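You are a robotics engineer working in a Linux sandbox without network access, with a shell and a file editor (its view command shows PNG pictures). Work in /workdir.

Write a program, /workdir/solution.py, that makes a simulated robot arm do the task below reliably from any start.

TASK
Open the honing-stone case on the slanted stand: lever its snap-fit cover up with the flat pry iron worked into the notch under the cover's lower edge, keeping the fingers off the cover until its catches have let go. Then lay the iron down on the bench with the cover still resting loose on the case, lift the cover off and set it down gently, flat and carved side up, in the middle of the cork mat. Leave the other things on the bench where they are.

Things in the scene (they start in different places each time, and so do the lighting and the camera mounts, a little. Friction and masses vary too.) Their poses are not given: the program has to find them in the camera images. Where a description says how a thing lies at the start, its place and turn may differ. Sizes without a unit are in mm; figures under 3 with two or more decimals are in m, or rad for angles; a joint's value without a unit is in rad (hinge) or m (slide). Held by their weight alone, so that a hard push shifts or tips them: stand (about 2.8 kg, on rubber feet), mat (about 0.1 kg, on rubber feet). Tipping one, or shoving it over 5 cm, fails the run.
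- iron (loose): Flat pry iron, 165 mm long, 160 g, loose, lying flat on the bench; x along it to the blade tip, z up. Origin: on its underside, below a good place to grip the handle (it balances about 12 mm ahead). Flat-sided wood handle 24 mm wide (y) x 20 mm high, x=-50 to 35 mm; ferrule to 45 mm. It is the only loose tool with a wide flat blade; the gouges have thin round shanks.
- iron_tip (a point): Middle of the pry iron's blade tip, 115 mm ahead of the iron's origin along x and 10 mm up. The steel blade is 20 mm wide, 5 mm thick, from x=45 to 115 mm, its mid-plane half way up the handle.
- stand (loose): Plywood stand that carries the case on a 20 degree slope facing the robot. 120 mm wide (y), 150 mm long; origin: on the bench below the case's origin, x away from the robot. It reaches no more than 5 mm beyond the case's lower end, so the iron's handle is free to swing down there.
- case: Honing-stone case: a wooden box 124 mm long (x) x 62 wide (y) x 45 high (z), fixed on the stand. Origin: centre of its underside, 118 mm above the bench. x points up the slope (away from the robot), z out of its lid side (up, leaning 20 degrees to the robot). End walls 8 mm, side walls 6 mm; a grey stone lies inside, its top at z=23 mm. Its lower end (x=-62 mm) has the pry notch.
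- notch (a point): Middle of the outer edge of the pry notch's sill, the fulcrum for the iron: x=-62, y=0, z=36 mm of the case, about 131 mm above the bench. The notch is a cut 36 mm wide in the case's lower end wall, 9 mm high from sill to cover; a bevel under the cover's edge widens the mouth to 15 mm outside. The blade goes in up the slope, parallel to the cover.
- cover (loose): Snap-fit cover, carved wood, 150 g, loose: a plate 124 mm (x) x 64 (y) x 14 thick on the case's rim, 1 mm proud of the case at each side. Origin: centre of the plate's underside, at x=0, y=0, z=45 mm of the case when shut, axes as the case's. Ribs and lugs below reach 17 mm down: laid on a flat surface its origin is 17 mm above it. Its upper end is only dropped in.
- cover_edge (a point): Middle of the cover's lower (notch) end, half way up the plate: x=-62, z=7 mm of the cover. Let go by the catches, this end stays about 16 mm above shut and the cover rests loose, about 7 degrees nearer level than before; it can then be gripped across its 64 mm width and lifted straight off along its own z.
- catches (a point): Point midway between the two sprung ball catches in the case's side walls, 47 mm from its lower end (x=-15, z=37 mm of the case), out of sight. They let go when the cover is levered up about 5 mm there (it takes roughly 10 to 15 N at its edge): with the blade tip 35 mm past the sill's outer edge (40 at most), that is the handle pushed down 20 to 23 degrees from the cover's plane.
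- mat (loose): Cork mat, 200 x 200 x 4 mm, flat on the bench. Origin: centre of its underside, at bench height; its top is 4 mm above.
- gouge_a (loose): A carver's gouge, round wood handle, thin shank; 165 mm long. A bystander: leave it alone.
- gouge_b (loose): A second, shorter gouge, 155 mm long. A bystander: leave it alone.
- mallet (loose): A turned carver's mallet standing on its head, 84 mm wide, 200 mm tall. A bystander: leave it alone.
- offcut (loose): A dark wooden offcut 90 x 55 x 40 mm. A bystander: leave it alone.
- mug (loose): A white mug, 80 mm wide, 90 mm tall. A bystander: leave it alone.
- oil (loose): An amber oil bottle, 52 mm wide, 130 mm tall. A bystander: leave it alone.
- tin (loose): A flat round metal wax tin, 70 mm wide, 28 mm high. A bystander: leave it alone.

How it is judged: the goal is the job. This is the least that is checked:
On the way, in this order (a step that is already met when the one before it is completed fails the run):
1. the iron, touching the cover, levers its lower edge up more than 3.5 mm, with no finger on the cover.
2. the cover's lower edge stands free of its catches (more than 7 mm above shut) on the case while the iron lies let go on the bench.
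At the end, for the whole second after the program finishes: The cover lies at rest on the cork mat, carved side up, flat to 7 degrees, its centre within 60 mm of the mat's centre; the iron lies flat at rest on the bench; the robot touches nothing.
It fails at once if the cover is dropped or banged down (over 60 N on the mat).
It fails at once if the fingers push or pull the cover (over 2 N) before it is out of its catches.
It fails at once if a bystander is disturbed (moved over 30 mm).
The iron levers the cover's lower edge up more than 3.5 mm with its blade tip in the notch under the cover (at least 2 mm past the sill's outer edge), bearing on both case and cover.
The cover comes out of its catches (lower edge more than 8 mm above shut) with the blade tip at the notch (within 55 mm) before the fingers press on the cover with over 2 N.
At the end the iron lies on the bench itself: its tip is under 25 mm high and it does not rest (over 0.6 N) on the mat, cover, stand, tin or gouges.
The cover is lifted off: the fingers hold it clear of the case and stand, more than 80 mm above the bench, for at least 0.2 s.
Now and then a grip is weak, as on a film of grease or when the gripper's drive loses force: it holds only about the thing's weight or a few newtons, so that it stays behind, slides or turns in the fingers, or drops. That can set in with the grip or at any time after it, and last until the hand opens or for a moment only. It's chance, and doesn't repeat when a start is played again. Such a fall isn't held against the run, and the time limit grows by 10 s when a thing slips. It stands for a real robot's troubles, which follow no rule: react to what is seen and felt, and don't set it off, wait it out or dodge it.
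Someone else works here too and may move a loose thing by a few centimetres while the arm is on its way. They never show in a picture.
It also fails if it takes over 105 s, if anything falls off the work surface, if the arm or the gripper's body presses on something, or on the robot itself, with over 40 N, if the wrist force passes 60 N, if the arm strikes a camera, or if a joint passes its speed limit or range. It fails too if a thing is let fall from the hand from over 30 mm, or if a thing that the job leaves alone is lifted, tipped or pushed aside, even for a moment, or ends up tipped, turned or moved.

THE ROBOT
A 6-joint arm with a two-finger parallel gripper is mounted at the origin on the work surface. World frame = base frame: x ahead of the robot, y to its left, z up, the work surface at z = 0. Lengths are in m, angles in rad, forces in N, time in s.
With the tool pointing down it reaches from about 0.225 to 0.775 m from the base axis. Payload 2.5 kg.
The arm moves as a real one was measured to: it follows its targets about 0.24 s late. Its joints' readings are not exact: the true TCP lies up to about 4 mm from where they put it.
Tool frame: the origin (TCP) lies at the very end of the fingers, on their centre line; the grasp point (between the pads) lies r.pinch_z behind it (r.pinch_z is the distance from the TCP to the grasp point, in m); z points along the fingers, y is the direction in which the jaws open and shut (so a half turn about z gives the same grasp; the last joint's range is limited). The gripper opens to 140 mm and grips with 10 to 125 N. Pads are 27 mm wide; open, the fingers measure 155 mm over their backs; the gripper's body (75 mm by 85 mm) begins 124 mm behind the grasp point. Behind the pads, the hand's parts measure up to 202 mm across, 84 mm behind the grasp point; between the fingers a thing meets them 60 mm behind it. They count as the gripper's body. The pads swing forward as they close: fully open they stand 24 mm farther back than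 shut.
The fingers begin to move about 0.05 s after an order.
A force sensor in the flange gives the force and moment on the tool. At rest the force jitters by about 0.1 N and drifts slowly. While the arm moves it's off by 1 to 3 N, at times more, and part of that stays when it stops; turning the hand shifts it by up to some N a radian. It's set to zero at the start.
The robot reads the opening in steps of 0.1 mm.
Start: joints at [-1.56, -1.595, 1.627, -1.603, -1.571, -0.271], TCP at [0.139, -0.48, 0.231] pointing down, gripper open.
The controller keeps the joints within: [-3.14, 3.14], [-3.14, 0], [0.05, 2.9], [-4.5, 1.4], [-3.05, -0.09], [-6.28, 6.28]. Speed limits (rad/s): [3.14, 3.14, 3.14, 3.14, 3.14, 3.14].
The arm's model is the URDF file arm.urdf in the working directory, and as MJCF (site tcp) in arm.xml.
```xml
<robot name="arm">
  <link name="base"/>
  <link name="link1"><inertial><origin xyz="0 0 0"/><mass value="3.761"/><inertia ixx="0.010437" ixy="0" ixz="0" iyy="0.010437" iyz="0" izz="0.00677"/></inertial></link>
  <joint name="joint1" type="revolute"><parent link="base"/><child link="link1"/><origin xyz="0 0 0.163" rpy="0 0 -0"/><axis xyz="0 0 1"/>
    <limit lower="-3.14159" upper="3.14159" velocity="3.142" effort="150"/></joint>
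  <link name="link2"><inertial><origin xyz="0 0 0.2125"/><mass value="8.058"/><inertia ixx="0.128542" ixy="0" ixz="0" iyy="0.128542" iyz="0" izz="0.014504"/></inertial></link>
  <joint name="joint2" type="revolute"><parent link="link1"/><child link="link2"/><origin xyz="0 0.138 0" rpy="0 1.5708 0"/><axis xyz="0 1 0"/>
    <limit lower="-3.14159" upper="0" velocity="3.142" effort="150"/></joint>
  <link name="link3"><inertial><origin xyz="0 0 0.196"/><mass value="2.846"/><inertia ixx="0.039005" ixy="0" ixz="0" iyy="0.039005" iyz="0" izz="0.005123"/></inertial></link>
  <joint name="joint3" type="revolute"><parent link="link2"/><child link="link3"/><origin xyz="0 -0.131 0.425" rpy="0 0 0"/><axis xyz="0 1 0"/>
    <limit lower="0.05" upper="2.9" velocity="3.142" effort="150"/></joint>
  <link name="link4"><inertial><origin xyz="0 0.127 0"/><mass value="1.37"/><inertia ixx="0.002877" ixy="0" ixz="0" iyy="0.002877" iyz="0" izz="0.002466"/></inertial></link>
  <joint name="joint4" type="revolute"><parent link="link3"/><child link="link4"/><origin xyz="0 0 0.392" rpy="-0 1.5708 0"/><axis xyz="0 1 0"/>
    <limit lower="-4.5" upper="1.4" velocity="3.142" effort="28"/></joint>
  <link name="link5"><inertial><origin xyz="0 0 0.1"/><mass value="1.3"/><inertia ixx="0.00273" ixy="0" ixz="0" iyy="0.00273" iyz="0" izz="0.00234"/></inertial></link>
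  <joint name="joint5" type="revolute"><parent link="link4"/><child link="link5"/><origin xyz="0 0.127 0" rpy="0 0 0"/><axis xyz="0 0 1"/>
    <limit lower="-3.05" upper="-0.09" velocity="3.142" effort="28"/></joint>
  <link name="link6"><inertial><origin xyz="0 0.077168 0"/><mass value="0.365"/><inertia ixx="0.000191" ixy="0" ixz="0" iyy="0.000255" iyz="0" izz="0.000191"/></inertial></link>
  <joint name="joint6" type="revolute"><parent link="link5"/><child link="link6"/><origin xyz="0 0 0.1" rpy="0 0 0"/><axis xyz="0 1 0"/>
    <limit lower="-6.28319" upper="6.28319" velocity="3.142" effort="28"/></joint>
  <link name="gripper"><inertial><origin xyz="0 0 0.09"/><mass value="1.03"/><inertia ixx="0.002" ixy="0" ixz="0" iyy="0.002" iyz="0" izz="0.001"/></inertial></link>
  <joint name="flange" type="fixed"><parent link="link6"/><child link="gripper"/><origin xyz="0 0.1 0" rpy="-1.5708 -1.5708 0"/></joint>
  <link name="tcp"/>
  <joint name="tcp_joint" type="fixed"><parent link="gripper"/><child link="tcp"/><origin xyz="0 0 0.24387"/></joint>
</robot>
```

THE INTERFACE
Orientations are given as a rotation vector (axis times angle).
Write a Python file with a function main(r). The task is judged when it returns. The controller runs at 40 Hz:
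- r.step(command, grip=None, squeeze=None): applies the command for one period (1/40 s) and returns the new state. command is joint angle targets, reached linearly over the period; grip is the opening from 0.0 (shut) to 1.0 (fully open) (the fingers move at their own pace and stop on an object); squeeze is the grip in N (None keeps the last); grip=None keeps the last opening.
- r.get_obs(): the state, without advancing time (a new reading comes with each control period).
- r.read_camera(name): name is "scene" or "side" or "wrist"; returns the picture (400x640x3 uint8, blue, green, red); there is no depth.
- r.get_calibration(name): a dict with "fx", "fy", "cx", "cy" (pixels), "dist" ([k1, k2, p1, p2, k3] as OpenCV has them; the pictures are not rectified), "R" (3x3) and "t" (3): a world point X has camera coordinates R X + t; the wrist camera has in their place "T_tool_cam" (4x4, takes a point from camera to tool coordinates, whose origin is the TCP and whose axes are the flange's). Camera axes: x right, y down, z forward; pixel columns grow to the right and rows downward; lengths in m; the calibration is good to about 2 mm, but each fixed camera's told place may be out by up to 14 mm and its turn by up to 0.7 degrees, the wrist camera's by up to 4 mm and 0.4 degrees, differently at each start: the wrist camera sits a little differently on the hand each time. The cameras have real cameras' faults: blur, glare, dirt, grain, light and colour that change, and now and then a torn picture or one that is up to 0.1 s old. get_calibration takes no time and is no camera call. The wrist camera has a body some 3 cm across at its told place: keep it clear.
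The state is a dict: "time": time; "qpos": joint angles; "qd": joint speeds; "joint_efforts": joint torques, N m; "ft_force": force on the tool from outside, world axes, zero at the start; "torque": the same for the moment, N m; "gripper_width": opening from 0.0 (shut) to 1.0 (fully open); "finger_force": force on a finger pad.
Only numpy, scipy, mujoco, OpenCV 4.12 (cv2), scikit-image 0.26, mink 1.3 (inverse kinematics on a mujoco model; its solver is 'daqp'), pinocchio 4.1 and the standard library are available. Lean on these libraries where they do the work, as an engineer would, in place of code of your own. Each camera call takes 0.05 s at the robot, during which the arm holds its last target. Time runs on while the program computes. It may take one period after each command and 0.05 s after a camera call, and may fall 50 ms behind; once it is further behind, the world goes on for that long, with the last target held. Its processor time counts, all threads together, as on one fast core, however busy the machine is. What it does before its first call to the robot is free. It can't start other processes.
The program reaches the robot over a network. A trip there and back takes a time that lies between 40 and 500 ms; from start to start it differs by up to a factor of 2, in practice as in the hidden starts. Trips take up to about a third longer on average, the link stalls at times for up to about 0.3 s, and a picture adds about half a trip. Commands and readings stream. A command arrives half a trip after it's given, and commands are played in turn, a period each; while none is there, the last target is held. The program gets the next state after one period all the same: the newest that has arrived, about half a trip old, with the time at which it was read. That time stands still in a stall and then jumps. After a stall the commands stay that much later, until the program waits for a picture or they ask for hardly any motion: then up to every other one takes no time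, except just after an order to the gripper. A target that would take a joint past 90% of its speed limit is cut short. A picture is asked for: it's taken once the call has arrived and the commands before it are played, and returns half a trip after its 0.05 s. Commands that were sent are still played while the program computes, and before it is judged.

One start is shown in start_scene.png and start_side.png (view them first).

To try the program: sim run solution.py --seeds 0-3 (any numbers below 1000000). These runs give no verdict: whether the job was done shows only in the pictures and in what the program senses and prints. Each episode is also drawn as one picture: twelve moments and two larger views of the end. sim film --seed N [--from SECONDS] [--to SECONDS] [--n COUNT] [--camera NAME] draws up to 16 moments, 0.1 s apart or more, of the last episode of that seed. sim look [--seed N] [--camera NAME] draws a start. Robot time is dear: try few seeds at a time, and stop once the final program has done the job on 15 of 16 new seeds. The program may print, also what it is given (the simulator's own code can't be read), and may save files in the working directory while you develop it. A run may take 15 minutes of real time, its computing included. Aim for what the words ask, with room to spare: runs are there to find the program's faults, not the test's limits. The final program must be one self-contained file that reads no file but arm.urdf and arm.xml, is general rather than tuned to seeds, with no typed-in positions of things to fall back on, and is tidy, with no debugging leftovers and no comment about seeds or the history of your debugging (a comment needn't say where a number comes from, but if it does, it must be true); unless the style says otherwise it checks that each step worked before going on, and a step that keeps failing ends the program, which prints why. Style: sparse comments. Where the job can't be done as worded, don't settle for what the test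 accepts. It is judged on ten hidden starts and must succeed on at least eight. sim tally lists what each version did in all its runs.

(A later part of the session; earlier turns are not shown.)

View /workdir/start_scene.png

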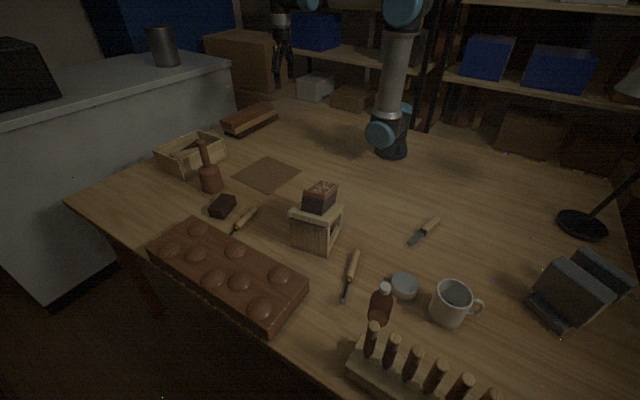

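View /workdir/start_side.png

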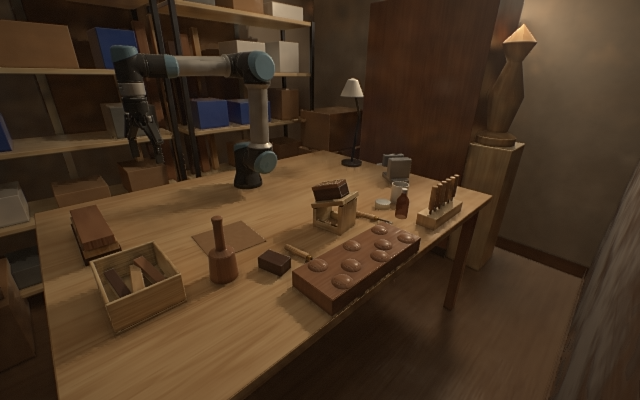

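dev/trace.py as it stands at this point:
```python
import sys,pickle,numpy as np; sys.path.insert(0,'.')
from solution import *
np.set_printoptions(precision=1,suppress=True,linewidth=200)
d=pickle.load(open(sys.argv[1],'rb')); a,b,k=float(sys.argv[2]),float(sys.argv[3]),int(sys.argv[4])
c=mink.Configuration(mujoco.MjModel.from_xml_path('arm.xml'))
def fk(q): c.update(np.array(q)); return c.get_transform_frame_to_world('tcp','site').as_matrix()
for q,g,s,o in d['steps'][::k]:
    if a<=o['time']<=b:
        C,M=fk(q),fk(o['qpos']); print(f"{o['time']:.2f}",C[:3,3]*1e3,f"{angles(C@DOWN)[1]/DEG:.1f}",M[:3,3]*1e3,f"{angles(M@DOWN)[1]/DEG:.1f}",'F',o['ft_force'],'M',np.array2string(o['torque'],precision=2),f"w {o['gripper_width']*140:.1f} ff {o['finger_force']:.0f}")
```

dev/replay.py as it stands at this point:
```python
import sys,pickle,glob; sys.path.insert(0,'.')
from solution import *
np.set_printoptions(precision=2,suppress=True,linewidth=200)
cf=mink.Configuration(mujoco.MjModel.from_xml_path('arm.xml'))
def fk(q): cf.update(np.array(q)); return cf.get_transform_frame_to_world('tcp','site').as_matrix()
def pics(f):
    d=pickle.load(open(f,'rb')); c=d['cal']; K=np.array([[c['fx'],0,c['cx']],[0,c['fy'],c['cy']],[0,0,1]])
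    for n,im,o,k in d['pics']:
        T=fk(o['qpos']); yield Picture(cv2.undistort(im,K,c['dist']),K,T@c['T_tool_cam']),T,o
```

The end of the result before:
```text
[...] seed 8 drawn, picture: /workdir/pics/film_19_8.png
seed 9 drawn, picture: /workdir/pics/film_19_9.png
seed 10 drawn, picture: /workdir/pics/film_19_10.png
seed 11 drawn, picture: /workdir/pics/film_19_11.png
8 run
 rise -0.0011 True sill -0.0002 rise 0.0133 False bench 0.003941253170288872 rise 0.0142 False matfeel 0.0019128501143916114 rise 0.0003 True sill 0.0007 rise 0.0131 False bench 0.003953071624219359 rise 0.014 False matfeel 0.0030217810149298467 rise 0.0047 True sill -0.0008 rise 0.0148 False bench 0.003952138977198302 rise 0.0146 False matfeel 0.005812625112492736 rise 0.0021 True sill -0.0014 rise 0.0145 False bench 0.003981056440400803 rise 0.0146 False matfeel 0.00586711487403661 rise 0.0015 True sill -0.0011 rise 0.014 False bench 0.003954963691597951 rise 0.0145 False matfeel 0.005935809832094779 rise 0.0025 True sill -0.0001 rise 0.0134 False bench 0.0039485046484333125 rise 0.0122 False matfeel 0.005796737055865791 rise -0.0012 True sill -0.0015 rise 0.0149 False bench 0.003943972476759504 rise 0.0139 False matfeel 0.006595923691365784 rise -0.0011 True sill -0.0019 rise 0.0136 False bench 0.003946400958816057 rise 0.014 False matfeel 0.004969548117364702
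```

```bash
cd /workdir && python3 dev/trace.py data/r_218622918.pkl 43.2 46 3; echo; python3 dev/trace.py data/r_218623089.pkl 8 9.5 4; echo; python3 dev/trace.py data/r_218623089.pkl 15 24 6;  grep -A45 'seed 4: ran' data/o1.txt | grep -E 'cover|slip|mat'
```

View /workdir/pics/film_19_9.png

```text
43.23 [484.9 290.2  52.4] 0.0 [486.2 290.4 154.4] 0.0 F [ 5.3 -1.  -1.4] M [-0.   -0.18  0.06] w 62.5 ff 30
43.32 [484.9 290.2  45.8] 0.0 [486.5 290.6 129.7] 0.0 F [ 5.4 -1.2 -1.5] M [-0.   -0.18  0.06] w 62.5 ff 30
43.39 [484.9 290.2  44. ] 0.0 [486.4 290.6 107.6] -0.0 F [ 5.5 -1.2 -1.8] M [ 0.01 -0.2   0.08] w 62.5 ff 30
43.46 [484.9 290.2  43.5] 0.0 [486.2 290.5  89.6] -0.1 F [ 5.5 -0.  -1.7] M [-0.   -0.19  0.07] w 62.5 ff 30
43.54 [484.9 290.2  38.3] 0.0 [485.7 290.4  71.4] -0.1 F [ 6.  -1.2 -2.8] M [-0.   -0.18  0.07] w 62.5 ff 30
43.61 [484.9 290.2  29.5] 0.0 [485.3 290.3  61. ] -0.1 F [ 5.7 -0.4 -2.4] M [-0.01 -0.17  0.07] w 62.5 ff 30
43.69 [484.9 290.2  22.6] 0.0 [485.1 290.2  52.8] -0.1 F [ 6.1 -0.1 -1.8] M [-0.01 -0.18  0.06] w 62.5 ff 30
43.76 [484.9 290.2  21. ] 0.0 [485.  290.2  48.3] -0.0 F [ 6.7 -0.4 -1.8] M [-0.02 -0.18  0.07] w 62.5 ff 30
43.83 [484.9 290.2  21. ] 0.0 [485.1 290.2  43.6] -0.0 F [ 6.6 -0.2 -0.8] M [-0.   -0.19  0.06] w 62.5 ff 30
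43.92 [484.9 290.2  21. ] 0.0 [485.  290.2  35.8] -0.0 F [ 6.3 -0.1 -1.9] M [-0.01 -0.19  0.07] w 62.5 ff 30
43.98 [484.9 290.2  21. ] 0.0 [484.9 290.2  30.6] -0.0 F [ 6.  -0.1 -1.9] M [-0.   -0.2   0.07] w 62.5 ff 30
44.06 [484.9 290.2  21. ] 0.0 [484.7 290.1  26.4] -0.0 F [ 6.1  0.3 -1.7] M [-0.01 -0.19  0.05] w 62.5 ff 30
44.13 [484.9 290.2  21. ] 0.0 [484.7 290.1  23.9] -0.0 F [ 6.  -0.4 -1.7] M [-0.   -0.18  0.06] w 62.5 ff 30
44.20 [484.9 290.2  21. ] 0.0 [484.7 290.1  22.6] -0.0 F [ 5.7 -0.6 -1.2] M [-0.01 -0.19  0.07] w 62.5 ff 30
44.28 [484.9 290.2  21. ] 0.0 [484.7 290.1  21.8] -0.0 F [ 5.6 -0.1 -1.5] M [-0.01 -0.17  0.06] w 62.5 ff 30
44.36 [484.9 290.2  21. ] 0.0 [484.8 290.1  21.4] -0.0 F [ 5.6 -0.2 -1.2] M [-0.   -0.18  0.05] w 62.5 ff 30
44.43 [484.9 290.2  21. ] 0.0 [484.8 290.1  21.1] -0.0 F [ 5.4 -0.  -1.5] M [-0.   -0.18  0.07] w 62.5 ff 30
44.51 [484.9 290.2  20.7] 0.0 [484.8 290.1  21. ] -0.0 F [ 5.5 -0.2 -1.3] M [ 0.01 -0.18  0.06] w 62.5 ff 30
44.59 [484.9 290.2  19.8] 0.0 [484.8 290.1  20.9] -0.0 F [ 5.8 -0.1 -1.1] M [-0.01 -0.17  0.06] w 62.5 ff 30
44.67 [484.9 290.2  19.4] -0.0 [484.8 290.1  20.9] -0.0 F [ 5.7  0.  -1.1] M [-0.   -0.17  0.06] w 62.5 ff 30
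44.73 [484.9 290.2  19.4] 0.0 [484.8 290.1  20.9] -0.0 F [ 5.6  0.  -1.1] M [ 0.01 -0.18  0.06] w 62.5 ff 30
44.82 [484.9 290.2  19.2] 0.0 [484.8 290.1  20.6] -0.0 F [ 5.5  0.1 -1.2] M [-0.01 -0.18  0.06] w 62.5 ff 30
44.89 [484.9 290.2  18.8] 0.0 [484.8 290.1  20.2] -0.0 F [ 5.6  0.1 -1.1] M [ 0.   -0.18  0.06] w 62.5 ff 30
44.97 [484.9 290.2  18.5] 0.0 [484.8 290.1  19.8] -0.0 F [ 5.5 -0.  -1.3] M [-0.   -0.17  0.06] w 62.5 ff 30
45.04 [484.9 290.2  18.2] 0.0 [484.8 290.1  19.6] -0.0 F [ 5.4  0.  -1.1] M [-0.   -0.18  0.06] w 62.5 ff 30
45.12 [484.9 290.2  17.9] 0.0 [484.8 290.1  19.3] -0.0 F [ 5.5  0.1 -1.3] M [-0.   -0.17  0.06] w 62.5 ff 30
45.19 [484.9 290.2  17.7] 0.0 [484.8 290.1  19.1] -0.0 F [ 4.9 -0.3  1. ] M [-0.05 -0.05  0.05] w 62.5 ff 30
45.26 [484.9 290.2  19.1] 0.0 [484.9 290.2  18.9] 0.0 F [ 4.4 -0.7  2.9] M [-0.1   0.08  0.07] w 62.5 ff 30
45.33 [484.9 290.2  19.1] 0.0 [485.  290.2  18.8] 0.0 F [ 3.9 -0.9  5.1] M [-0.15  0.21  0.08] w 62.5 ff 30
45.42 [484.9 290.2  19.1] 0.0 [485.1 290.2  18.7] 0.1 F [ 3.2 -1.4  7.5] M [-0.19  0.4   0.07] w 62.5 ff 30
45.48 [484.9 290.2  19.1] 0.0 [485.  290.2  18.5] 0.0 F [ 5.3 -0.2  0.2] M [-0.04 -0.14  0.06] w 72.5 ff 0
45.56 [484.9 290.2  19.1] 0.0 [484.9 290.2  18.6] 0.0 F [ 5.6 -0.3  0.1] M [-0.02 -0.17  0.06] w 85.8 ff 0
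45.64 [484.9 290.2  20.4] 0.0 [484.9 290.2  18.8] 0.0 F [ 5.6 -0.3  0.2] M [-0.01 -0.17  0.07] w 86.0 ff 0
45.71 [484.9 290.2  27.2] 0.0 [484.9 290.2  18.9] 0.0 F [ 5.7 -0.1  0.3] M [-0.   -0.18  0.06] w 86.0 ff 0
45.79 [484.9 290.2  38.9] 0.0 [484.9 290.2  19. ] 0.0 F [ 5.6 -0.1  0.2] M [ 0.   -0.18  0.07] w 86.0 ff 0
45.86 [484.9 290.2  51.4] 0.0 [484.8 290.1  19.1] -0.0 F [ 5.5 -0.4  0.1] M [-0.01 -0.18  0.07] w 86.0 ff 0
45.94 [484.9 290.2  60.1] 0.0 [484.7 290.1  20.4] -0.0 F [ 5.6 -0.1 -0.1] M [-0.01 -0.17  0.07] w 86.0 ff 0

8.01 [ 466.7 -315.5    8. ] -14.0 [ 466.6 -316.    29.8] -14.0 F [ 0.2 -2.3  0.9] M [-0.2  -0.43  0.1 ] w 46.0 ff 0
8.10 [ 466.7 -315.5    7. ] -14.0 [ 466.6 -315.9   23.8] -14.0 F [-0.3 -2.4  0.8] M [-0.19 -0.41  0.1 ] w 46.0 ff 0
8.20 [ 466.7 -315.5    7. ] -14.0 [ 466.6 -315.7   17. ] -14.0 F [-0.6 -2.6  0.2] M [-0.2  -0.42  0.09] w 46.0 ff 0
8.30 [ 466.7 -315.5    7. ] -14.0 [ 466.6 -315.6   12. ] -14.0 F [-0.2 -2.4  0.6] M [-0.21 -0.44  0.09] w 46.0 ff 0
8.41 [ 466.7 -315.5    7. ] -14.0 [ 466.6 -315.5    9.1] -14.0 F [ 0.  -2.5  0.1] M [-0.21 -0.46  0.08] w 46.0 ff 0
8.50 [ 466.7 -315.5    7. ] -14.0 [ 466.6 -315.5    8. ] -14.0 F [-0.1 -2.5  0.6] M [-0.19 -0.43  0.08] w 46.0 ff 0
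8.60 [ 466.7 -315.5    7. ] -14.0 [ 466.6 -315.5    7.4] -14.0 F [-0.1 -2.2  0.7] M [-0.21 -0.43  0.08] w 46.0 ff 0
8.70 [ 466.7 -315.5    7. ] -14.0 [ 466.7 -315.5    7.2] -14.0 F [ 0.1 -2.5  0.7] M [-0.2  -0.43  0.09] w 46.0 ff 0
8.80 [ 466.7 -315.5    7. ] -14.0 [ 466.7 -315.5    7.1] -14.0 F [-0.  -2.6  0.7] M [-0.21 -0.44  0.08] w 46.0 ff 0
8.90 [ 466.7 -315.5    7. ] -14.0 [ 466.7 -315.5    7. ] -14.0 F [-0.2 -2.7  0.8] M [-0.2  -0.43  0.09] w 41.9 ff 0
8.99 [ 466.7 -315.5    7. ] -14.0 [ 466.7 -315.6    7.2] -14.0 F [-2.9  1.  13.7] M [ 1.15  1.03 -0.18] w 20.7 ff 56
9.10 [ 466.7 -315.5    7. ] -14.0 [ 466.9 -315.8    7.6] -14.0 F [-0.6 -1.9  8.6] M [0.17 0.3  0.02] w 18.3 ff 99
9.43 [ 466.7 -315.5    7.4] -14.0 [ 466.9 -315.8    7.6] -14.0 F [-0.5 -1.7  8.7] M [0.18 0.3  0.04] w 18.3 ff 99

15.06 [512.1  38.4  95.8] 6.0 [503.1  39.3  94.1] 6.0 F [-2.6 -1.9 -2.2] M [-0.14  0.39  0.12] w 18.3 ff 98
15.21 [512.1  38.4  95.8] 6.0 [509.   38.7  95.1] 6.0 F [-2.9 -2.7 -2.1] M [-0.14  0.39  0.13] w 18.3 ff 98
15.26 [512.1  38.4  95.8] 6.0 [509.9  38.6  95.2] 6.0 F [-3.  -2.5 -2. ] M [-0.14  0.4   0.13] w 18.3 ff 98
15.50 [512.1  38.4  95.8] 6.0 [511.7  38.4  95.6] 6.0 F [-2.7 -2.7 -2.1] M [-0.14  0.41  0.13] w 18.3 ff 98
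15.66 [512.7  38.3  96. ] 6.0 [511.9  38.4  95.6] 6.0 F [-2.5 -2.5 -2.3] M [-0.14  0.41  0.14] w 18.3 ff 98
15.80 [514.4  38.2  96.6] 6.0 [512.   38.4  95.6] 6.0 F [-2.5 -2.5 -2.3] M [-0.14  0.42  0.12] w 18.3 ff 98
15.96 [515.1  38.1  96.9] 6.0 [512.6  38.4  95.9] 6.0 F [-2.9 -2.5 -2.3] M [-0.14  0.44  0.13] w 18.3 ff 98
16.10 [516.3  38.   97.3] 6.0 [513.7  38.3  96.3] 6.0 F [-2.6 -2.7 -1.8] M [-0.15  0.41  0.13] w 18.3 ff 98
16.25 [517.4  37.9  97.7] 6.0 [514.7  38.2  96.7] 6.0 F [-2.7 -2.9 -2.3] M [-0.17  0.42  0.13] w 18.3 ff 98
16.40 [518.4  37.8  98.1] 6.0 [515.8  38.   97. ] 6.0 F [-2.5 -2.9 -2.3] M [-0.17  0.41  0.11] w 18.3 ff 98
16.55 [519.5  37.7  98.5] 6.0 [516.8  37.9  97.4] 6.0 F [-2.5 -2.8 -2.3] M [-0.16  0.4   0.12] w 18.3 ff 98
16.70 [520.5  37.6  98.9] 6.0 [517.9  37.8  97.8] 6.0 F [-2.5 -2.6 -2.1] M [-0.14  0.41  0.12] w 18.3 ff 98
16.86 [520.5  37.6  98.9] 6.0 [519.   37.7  98.2] 6.0 F [-2.7 -2.8 -1.7] M [-0.15  0.43  0.14] w 18.3 ff 98
17.00 [520.5  37.6  98.9] 6.0 [519.9  37.6  98.5] 6.0 F [-2.4 -2.5 -1.8] M [-0.14  0.42  0.13] w 18.3 ff 98
17.15 [520.5  37.6  98.9] 6.0 [520.2  37.6  98.7] 6.0 F [-2.4 -2.9 -1.8] M [-0.14  0.43  0.13] w 18.3 ff 98
17.30 [520.5  37.6  98.9] 6.0 [520.3  37.6  98.7] 6.0 F [-2.6 -2.6 -1.8] M [-0.14  0.42  0.13] w 18.3 ff 98
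17.45 [520.6  37.6  98.6] 6.0 [520.4  37.6  98.7] 6.0 F [-2.7 -2.7 -2. ] M [-0.14  0.42  0.12] w 18.3 ff 98
17.60 [521.1  37.5  97.4] 6.0 [520.4  37.6  98.7] 6.0 F [-2.6 -2.7 -2. ] M [-0.15  0.42  0.13] w 18.3 ff 98
17.76 [521.2  37.5  97.1] 6.0 [520.6  37.6  98.3] 6.0 F [-2.6 -2.7 -2.4] M [-0.15  0.42  0.13] w 18.3 ff 98
17.90 [521.4  37.5  96.4] 6.0 [520.8  37.5  97.6] 6.0 F [-2.6 -2.8 -2.3] M [-0.15  0.41  0.12] w 18.3 ff 98
18.05 [521.1  37.5  97.2] 6.0 [521.1  37.5  97.1] 6.0 F [-3.2 -2.3  0. ] M [-0.13  0.51  0.13] w 18.3 ff 98
18.21 [520.5  37.6  99.1] 6.0 [521.4  37.5  96.7] 6.1 F [-5.  -2.6  1.9] M [-0.13  0.63  0.14] w 18.3 ff 99
18.36 [520.9  37.5  99.3] 6.0 [521.2  37.5  97.2] 6.1 F [-2.9 -2.4 -0.7] M [-0.14  0.29  0.13] w 18.3 ff 98
18.51 [523.4  37.3 100.2] 6.0 [520.6  37.5  98.2] 6.0 F [-2.4 -3.  -2.1] M [-0.15  0.42  0.12] w 18.3 ff 98
18.64 [528.3  36.8 102. ] 6.0 [520.9  37.6  98.9] 6.0 F [-2.6 -2.5 -2.1] M [-0.15  0.43  0.13] w 18.3 ff 98
18.80 [534.6  36.2 104.3] 6.0 [523.   37.3  99.8] 6.0 F [-2.7 -2.5 -2.1] M [-0.16  0.43  0.11] w 18.3 ff 98
18.95 [540.7  35.6 106.5] 6.0 [527.   36.9 101.4] 6.0 F [-2.5 -2.2 -2.2] M [-0.13  0.42  0.12] w 18.3 ff 98
19.10 [545.2  35.1 108.1] 6.0 [532.6  36.4 103.4] 6.0 F [-2.6 -2.7 -2.4] M [-0.16  0.41  0.13] w 18.3 ff 98
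19.25 [547.3  34.9 108.9] 6.0 [538.4  35.8 105.6] 6.0 F [-2.4 -2.8 -1.8] M [-0.14  0.42  0.12] w 18.3 ff 98
19.40 [547.6  34.9 108.9] 6.0 [543.1  35.3 107.3] 6.0 F [-2.5 -2.6 -1.7] M [-0.15  0.37  0.12] w 18.3 ff 98
19.56 [548.2  34.8 107.1] 6.0 [545.9  35.  108.3] 6.0 F [-2.1 -2.8 -2. ] M [-0.16  0.38  0.11] w 18.3 ff 98
19.70 [548.3  34.8 107. ] 6.1 [547.1  34.9 108.2] 6.0 F [-2.3 -2.5 -1.9] M [-0.14  0.37  0.12] w 18.3 ff 98
19.85 [548.5  34.8 106.6] 6.5 [547.8  34.9 107.4] 6.0 F [-2.2 -2.5 -1.9] M [-0.14  0.41  0.11] w 18.3 ff 98
20.00 [548.9  34.7 105.5] 7.4 [548.1  34.8 107.1] 6.1 F [-3.4 -2.5  0.5] M [-0.1   0.59  0.13] w 18.3 ff 98
20.15 [549.5  34.7 103.8] 8.8 [548.4  34.8 106.7] 6.5 F [-4.2 -2.6  0.9] M [-0.14  0.65  0.11] w 18.3 ff 98
20.30 [550.5  34.6 101.5] 10.8 [548.8  34.7 105.8] 7.3 F [-4.5 -2.3  1. ] M [-0.12  0.74  0.13] w 18.3 ff 98
20.45 [551.9  34.4  98.7] 13.3 [549.5  34.7 104.3] 8.5 F [-5.1 -2.3  1.8] M [-0.11  0.91  0.12] w 18.3 ff 99
20.59 [553.6  34.3  95.6] 16.1 [550.4  34.6 102.3] 10.2 F [-5.8 -2.1  2.6] M [-0.08  1.1   0.11] w 18.3 ff 99
20.75 [555.5  34.1  92.3] 19.0 [551.7  34.4  99.6] 12.6 F [-7.7 -2.6  3.4] M [-0.05  1.41  0.11] w 18.3 ff 99
20.90 [557.7  33.9  89.1] 22.1 [553.4  34.3  96.6] 15.2 F [-10.6  -2.    5.9] M [0.01 2.01 0.12] w 18.3 ff 99
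21.06 [559.8  33.6  86.2] 24.9 [555.4  34.1  93.2] 18.3 F [-14.2  -1.7   9.2] M [0.06 2.7  0.11] w 18.3 ff 100
21.20 [561.9  33.4  83.7] 27.5 [557.4  33.9  90.3] 21.1 F [-14.8  -1.8   9.5] M [0.05 2.68 0.1 ] w 18.3 ff 100
21.35 [563.7  33.3  81.7] 29.7 [559.6  33.7  87.3] 24.0 F [-15.   -0.4   8.6] M [0.03 2.47 0.09] w 18.3 ff 100
21.50 [565.1  33.1  80.2] 31.3 [561.7  33.5  84.8] 26.6 F [-15.9  -1.1   7.8] M [-0.   2.2  0.1] w 18.3 ff 100
21.65 [566.1  33.   79.2] 32.3 [563.5  33.3  82.8] 28.9 F [-15.8  -1.5   7.6] M [-0.05  2.03  0.1 ] w 18.3 ff 100
21.80 [566.6  33.   78.7] 32.9 [565.   33.1  81.3] 30.6 F [-14.9  -1.    7.6] M [-0.07  1.86  0.09] w 18.3 ff 100
21.95 [566.7  33.   78.6] 33.0 [566.   33.   80.3] 31.9 F [-14.7  -1.7   6.8] M [-0.1   1.7   0.07] w 18.3 ff 100
22.11 [566.7  33.   78.6] 33.0 [566.7  33.   79.7] 32.7 F [-14.3  -1.2   6.6] M [-0.11  1.62  0.09] w 18.3 ff 100
22.26 [566.7  33.   78.6] 33.0 [566.9  32.9  79.5] 33.0 F [-14.   -1.3   6.8] M [-0.13  1.51  0.07] w 18.3 ff 100
22.40 [566.6  33.   78.7] 32.9 [567.   32.9  79.4] 33.1 F [-14.1  -1.3   6.6] M [-0.11  1.5   0.06] w 18.3 ff 100
22.56 [564.8  33.1  81.5] 30.4 [567.1  32.9  79.4] 33.1 F [-13.9  -1.4   6.6] M [-0.12  1.51  0.06] w 18.3 ff 100
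22.70 [560.3  33.6  88.5] 24.2 [566.8  33.   79.6] 32.8 F [-14.2  -1.    6.8] M [-0.1   1.48  0.08] w 18.3 ff 100
22.85 [554.3  34.2  97.5] 16.2 [565.2  33.1  81.2] 30.6 F [-19.3  -0.9   7.4] M [0.01 2.53 0.1 ] w 18.3 ff 100
23.01 [549.4  34.7 105. ] 9.5 [562.2  33.4  86. ] 25.1 F [-20.1  -0.    7.9] M [0.19 3.4  0.16] w 18.3 ff 100
23.15 [547.1  34.9 108.5] 6.3 [558.6  33.6  93. ] 18.7 F [-16.6  -0.8   8.5] M [0.08 2.65 0.12] w 18.3 ff 100
23.31 [546.8  34.9 108.7] 6.0 [553.6  34.1 101. ] 12.0 F [-4.4 -2.2 -0.4] M [-0.16  0.51  0.13] w 18.3 ff 99
23.46 [543.1  35.3 107.4] 6.0 [549.5  34.6 105.6] 8.2 F [-2.  -2.3 -2. ] M [-0.14  0.45  0.12] w 18.3 ff 98
23.60 [532.   36.4 103.3] 6.0 [547.4  34.8 107.5] 6.7 F [-2.7 -2.9 -2.1] M [-0.17  0.37  0.11] w 18.3 ff 98
23.75 [516.8  37.9  97.8] 6.0 [543.2  35.2 106.8] 6.2 F [-2.1 -3.1 -2.4] M [-0.16  0.34  0.11] w 18.3 ff 98
23.90 [503.8  39.2  93. ] 6.0 [534.2  36.2 103.9] 6.1 F [-2.  -2.  -1.7] M [-0.15  0.33  0.1 ] w 18.3 ff 98
       cover 0.65 1.0 [ 0.6173 -0.0149  0.1744] [11. 20.  0.]
       mat [(0.144, [0.477, 0.291], -5), (0.071, [0.306, -0.052], 0), (0.065, [0.694, -0.192], 0)]
      2.9 s: found the case, the iron and the mat
       cover 0.56 1.0 [ 0.619  -0.015   0.1744] [10.8 21.2  0. ]
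       cover 0.46 1.0 [ 0.6193 -0.015   0.1813] [10.9 14.   0. ]
     26.4 s: the cover is loose
       cover 0.57 0.98 [ 0.6194 -0.0145  0.1822] [11. 14.  0.]
     38.2 s: gripped the cover 0.0628 26 [-1.  -1.   1.2]
       cover 0.39 0.92 [ 0.6097 -0.0161  0.2224] [11.1 14.   0. ]
       slip [-0.3  0.2 -3.5] 0.1 29.50793981552124
       cover 0.39 0.97 [0.5199 0.1057 0.2308] [31.6 -0.9  0. ]
       slip [-0.1  0.1 -3.5] 0.9 29.506901800632477
       mat [(0.146, [0.485, 0.29], -5), (0.051, [0.449, 0.297], -5), (0.048, [0.481, 0.238], -5)]
       matfeel 0.0019128501143916114
       cover 0.73 1.0 [0.4845 0.2895 0.0368] [31.4 -0.9 -0. ]
       mat [(0.107, [0.477, 0.295], -5), (0.02, [0.445, 0.297], -5), (0.019, [0.516, 0.284], -5)]
     47.8 s: done: the cover lies 9 mm from the middle of the mat
```

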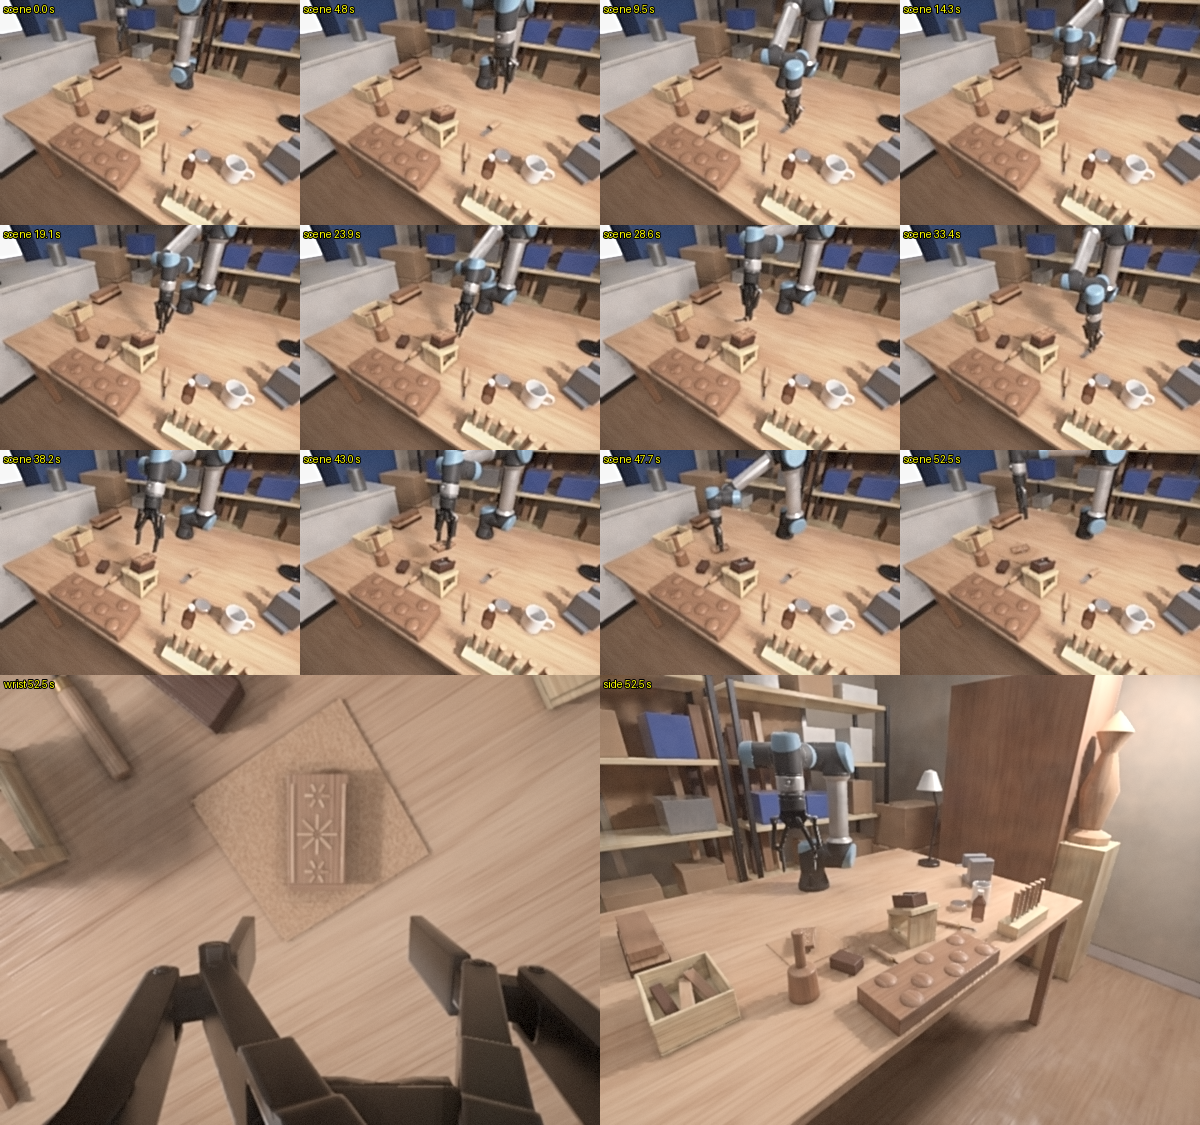

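```bash
cd /workdir && python3 dev/trace.py data/r_218622918.pkl 37.6 39.8 2; grep -E '^seed.*ran|slip' data/o1.txt; python3 - <<'E'
import sys; sys.path.insert(0,'/workdir/dev')
from replay import *
for f in sorted(glob.glob('data/r_218[67]*.pkl')):
    d=pickle.load(open(f,'rb')); S=d['steps']
    k=[i for i,s in enumerate(S) if s[2]==22][0]
    F=np.array([s[3]['ft_force'] for s in S[k:k+90]]); F=F-F[0]
    print(f,F.min(0),F.max(0))
E
```

```text
37.62 [624.4 -13.3 161.5] 14.0 [624.4 -13.3 161.7] 14.0 F [ 4.3 -1.1  0.2] M [-0.12  0.32  0.03] w 96.0 ff 0
37.67 [624.4 -13.3 161.5] 14.0 [624.4 -13.3 161.6] 14.0 F [ 4.2 -0.9  0.1] M [-0.11  0.32  0.01] w 96.0 ff 0
37.73 [624.4 -13.3 161.5] 14.0 [624.4 -13.3 161.6] 14.0 F [ 4.2 -0.9  0.2] M [-0.12  0.32  0.03] w 96.0 ff 0
37.77 [624.4 -13.3 161.5] 14.0 [624.4 -13.3 161.6] 14.0 F [ 4.4 -1.2  0.3] M [-0.12  0.32  0.03] w 96.0 ff 0
37.83 [624.4 -13.3 161.5] 14.0 [624.4 -13.3 161.5] 14.0 F [ 4.3 -1.   0.2] M [-0.12  0.32  0.03] w 96.0 ff 0
37.87 [624.4 -13.3 161.5] 14.0 [624.4 -13.3 161.5] 14.0 F [ 4.4 -1.1 -0. ] M [-0.13  0.31  0.03] w 96.0 ff 0
37.92 [624.4 -13.3 161.5] 14.0 [624.4 -13.3 161.5] 14.0 F [ 4.2 -1.  -0.1] M [-0.13  0.32  0.03] w 86.1 ff 0
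37.97 [624.4 -13.3 161.5] 14.0 [624.4 -13.3 161.5] 14.0 F [ 4.3 -1.1 -0.4] M [-0.12  0.32  0.02] w 75.7 ff 0
38.02 [624.4 -13.3 161.5] 14.0 [624.4 -13.3 161.5] 14.0 F [ 3.7 -7.5  2.9] M [-1.58  0.23 -0.23] w 63.3 ff 9
38.06 [624.4 -13.3 161.5] 14.0 [624.5 -13.5 161.7] 14.0 F [ 3.2 -2.   1.9] M [-0.39  0.52 -0.01] w 62.8 ff 26
38.12 [624.4 -13.3 161.5] 14.0 [624.5 -13.5 161.7] 14.0 F [ 3.4 -2.   1.7] M [-0.39  0.46 -0.02] w 62.8 ff 26
38.17 [624.4 -13.3 161.5] 14.0 [624.5 -13.5 161.7] 14.0 F [ 3.2 -1.8  1.8] M [-0.4   0.46 -0.02] w 62.8 ff 26
38.22 [624.4 -13.3 161.6] 14.0 [624.5 -13.5 161.7] 14.0 F [ 3.5 -1.9  1.8] M [-0.39  0.47 -0.02] w 62.8 ff 26
38.27 [624.3 -13.3 162. ] 14.0 [624.5 -13.5 161.7] 14.0 F [ 3.3 -1.8  1.6] M [-0.4   0.46 -0.02] w 62.8 ff 26
38.33 [624.1 -13.4 163. ] 14.0 [624.5 -13.5 161.7] 14.0 F [ 3.4 -1.9  1.7] M [-0.4   0.45 -0.03] w 62.8 ff 26
38.37 [623.6 -13.5 164.8] 14.0 [624.5 -13.5 161.7] 14.0 F [ 3.7 -1.9  1.4] M [-0.4   0.39 -0.03] w 62.8 ff 26
38.42 [623.  -13.6 167.4] 14.0 [624.5 -13.5 161.7] 14.0 F [ 4.4 -1.8  0.3] M [-0.39  0.29 -0.04] w 63.1 ff 21
38.48 [622.2 -13.7 170.7] 14.0 [624.5 -13.4 161.6] 14.0 F [ 4.7 -1.9  0.2] M [-0.39  0.23 -0.04] w 63.4 ff 12
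38.52 [621.2 -13.9 174.5] 14.0 [624.4 -13.4 161.7] 14.0 F [ 4.7 -1.7 -0.3] M [-0.39  0.16 -0.03] w 63.4 ff 11
38.58 [620.2 -14.1 178.8] 14.0 [624.3 -13.5 162. ] 14.0 F [ 5.1 -1.9 -1. ] M [-0.41  0.22 -0.04] w 63.4 ff 11
38.62 [619.1 -14.3 183.3] 14.0 [624.1 -13.5 162.5] 14.0 F [ 4.6 -2.4 -0.9] M [-0.45  0.24 -0.04] w 63.4 ff 11
38.67 [618.  -14.6 187.8] 14.0 [623.7 -13.6 163.9] 14.0 F [ 4.2 -2.2 -1.2] M [-0.47  0.25 -0.06] w 63.4 ff 11
38.72 [616.9 -14.8 192.1] 14.0 [623.4 -13.6 165.3] 14.0 F [ 5.3 -2.4 -2.4] M [-0.42  0.21 -0.05] w 62.5 ff 30
38.76 [616.  -14.9 196. ] 14.0 [622.9 -13.6 167. ] 14.0 F [ 4.  -0.8 -2. ] M [-0.13  0.43  0.03] w 62.5 ff 30
38.82 [615.2 -15.1 199.3] 14.0 [622.1 -13.7 170.2] 13.9 F [ 3.3 -1.3 -2.4] M [-0.13  0.43  0.03] w 62.5 ff 30
38.87 [614.6 -15.2 201.8] 14.0 [621.3 -13.9 173.5] 13.9 F [ 3.2 -1.3 -2.2] M [-0.14  0.43  0.03] w 62.5 ff 30
38.92 [614.1 -15.3 203.6] 14.0 [620.5 -14.1 177.2] 14.0 F [ 3.6 -1.4 -1.7] M [-0.15  0.42  0.03] w 62.5 ff 30
38.97 [613.9 -15.4 204.7] 14.0 [619.5 -14.3 181.1] 14.0 F [ 3.9 -1.3 -1.5] M [-0.15  0.42  0.03] w 62.5 ff 30
39.02 [613.8 -15.4 205.1] 14.0 [618.5 -14.5 185.7] 14.0 F [ 4.4 -0.7 -1.3] M [-0.14  0.42  0.03] w 62.5 ff 30
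39.08 [613.8 -15.4 205.2] 14.0 [617.6 -14.7 189.5] 14.0 F [ 4.1 -1.8 -1.1] M [-0.15  0.42  0.03] w 62.5 ff 30
39.12 [613.8 -15.4 205.2] 14.0 [616.9 -14.8 192.4] 14.0 F [ 4.3 -0.9 -1.1] M [-0.15  0.42  0.04] w 62.5 ff 30
39.16 [613.8 -15.4 205.2] 14.0 [616.3 -14.9 195. ] 14.0 F [ 4.1 -0.9 -1.1] M [-0.13  0.42  0.03] w 62.5 ff 30
39.23 [613.8 -15.4 205.2] 14.0 [615.4 -15.1 198.5] 14.0 F [ 3.9 -0.9 -0.7] M [-0.16  0.43  0.03] w 62.5 ff 30
39.27 [613.8 -15.4 205.2] 14.0 [615.  -15.2 200.2] 14.0 F [ 4.1 -0.7 -1.5] M [-0.15  0.43  0.04] w 62.5 ff 30
39.33 [613.8 -15.4 205.2] 14.0 [614.6 -15.2 201.9] 14.0 F [ 4.  -1.1 -1.2] M [-0.14  0.43  0.03] w 62.5 ff 30
39.37 [613.8 -15.4 205.2] 14.0 [614.3 -15.3 202.8] 14.0 F [ 4.2 -1.1 -1.1] M [-0.13  0.42  0.03] w 62.5 ff 30
39.42 [613.8 -15.4 205.2] 14.0 [614.1 -15.3 203.5] 14.0 F [ 4.1 -1.3 -0.9] M [-0.14  0.43  0.04] w 62.5 ff 30
39.48 [613.8 -15.4 205.2] 14.0 [613.9 -15.3 204.1] 14.0 F [ 4.2 -1.  -1.6] M [-0.13  0.43  0.03] w 62.5 ff 30
39.52 [613.8 -15.4 205.2] 14.0 [613.8 -15.3 204.4] 14.0 F [ 4.3 -1.2 -1.4] M [-0.14  0.43  0.03] w 62.5 ff 30
39.58 [613.8 -15.4 205.2] 14.0 [613.8 -15.3 204.6] 14.0 F [ 4.5 -1.1 -1.7] M [-0.13  0.42  0.03] w 62.5 ff 30
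seed 4: ran (49.24 s, 0.28 s of it while the program computed)
       slip [-0.3  0.2 -3.5] 0.1 29.50793981552124
       slip [-0.1  0.1 -3.5] 0.9 29.506901800632477
seed 5: ran (49.73 s, 0.37 s of it while the program computed)
       slip [-0.1  0.7  0.6] 0.2 25.891461074352264
       slip [ 0.2  0.4 -3.3] 0.7 30.782368183135986
seed 6: ran (51.19 s, 0.25 s of it while the program computed)
       slip [-0.2  0.7 -0.3] 0.3 25.96108227968216
       slip [-0.6  0.7 -0.1] 0.4 25.952669978141785
seed 7: ran (51.13 s, 0.26 s of it while the program computed)
       slip [-0.2  0.6 -0.1] 0.2 26.002318561077118
       slip [0.1 0.6 0.2] 0.1 25.996515154838562
seed 8: ran (51.47 s, 0.27 s of it while the program computed)
       slip [-0.4  0.6  0.3] 0.4 26.198464035987854
       slip [-0.6  0.6  0.5] 0.5 26.187739670276642
seed 9: ran (52.45 s, 0.25 s of it while the program computed)
       slip [0.2 0.7 0.2] 0.1 25.945818722248077
       slip [ 1.6  0.7 -0.3] 1.4 25.93899518251419
seed 10: ran (51.07 s, 0.3 s of it while the program computed)
       slip [-0.6  0.1  1.3] 1.0 25.73368191719055
       slip [-1.2  0.1  1.8] 1.6 25.730849504470825
seed 11: ran (52.57 s, 0.23 s of it while the program computed)
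       slip [-0.3  0.7  0.2] 0.2 26.20955228805542
       slip [ 0.6  0.7 -0.2] 0.7 26.207844614982605
data/r_218622918.pkl [-1.45 -6.32 -2.79] [0.9  0.64 2.77]
data/r_218622946.pkl [ -3.45 -14.71  -3.56] [0.79 0.43 4.87]
data/r_218623089.pkl [-1.57 -3.54 -2.36] [0.81 0.41 2.56]
data/r_218623177.pkl [-1.57 -2.09 -2.37] [0.9  0.84 2.42]
data/r_218752043.pkl [-1.45 -2.31 -3.08] [0.97 0.55 2.07]
data/r_218759280.pkl [ -3.15 -12.31  -2.84] [1.79 1.15 4.28]
data/r_218761547.pkl [-1.41 -1.25 -2.53] [0.96 0.53 2.64]
data/r_218763345.pkl [-3.78 -8.91 -3.07] [1.03 0.71 3.38]
```

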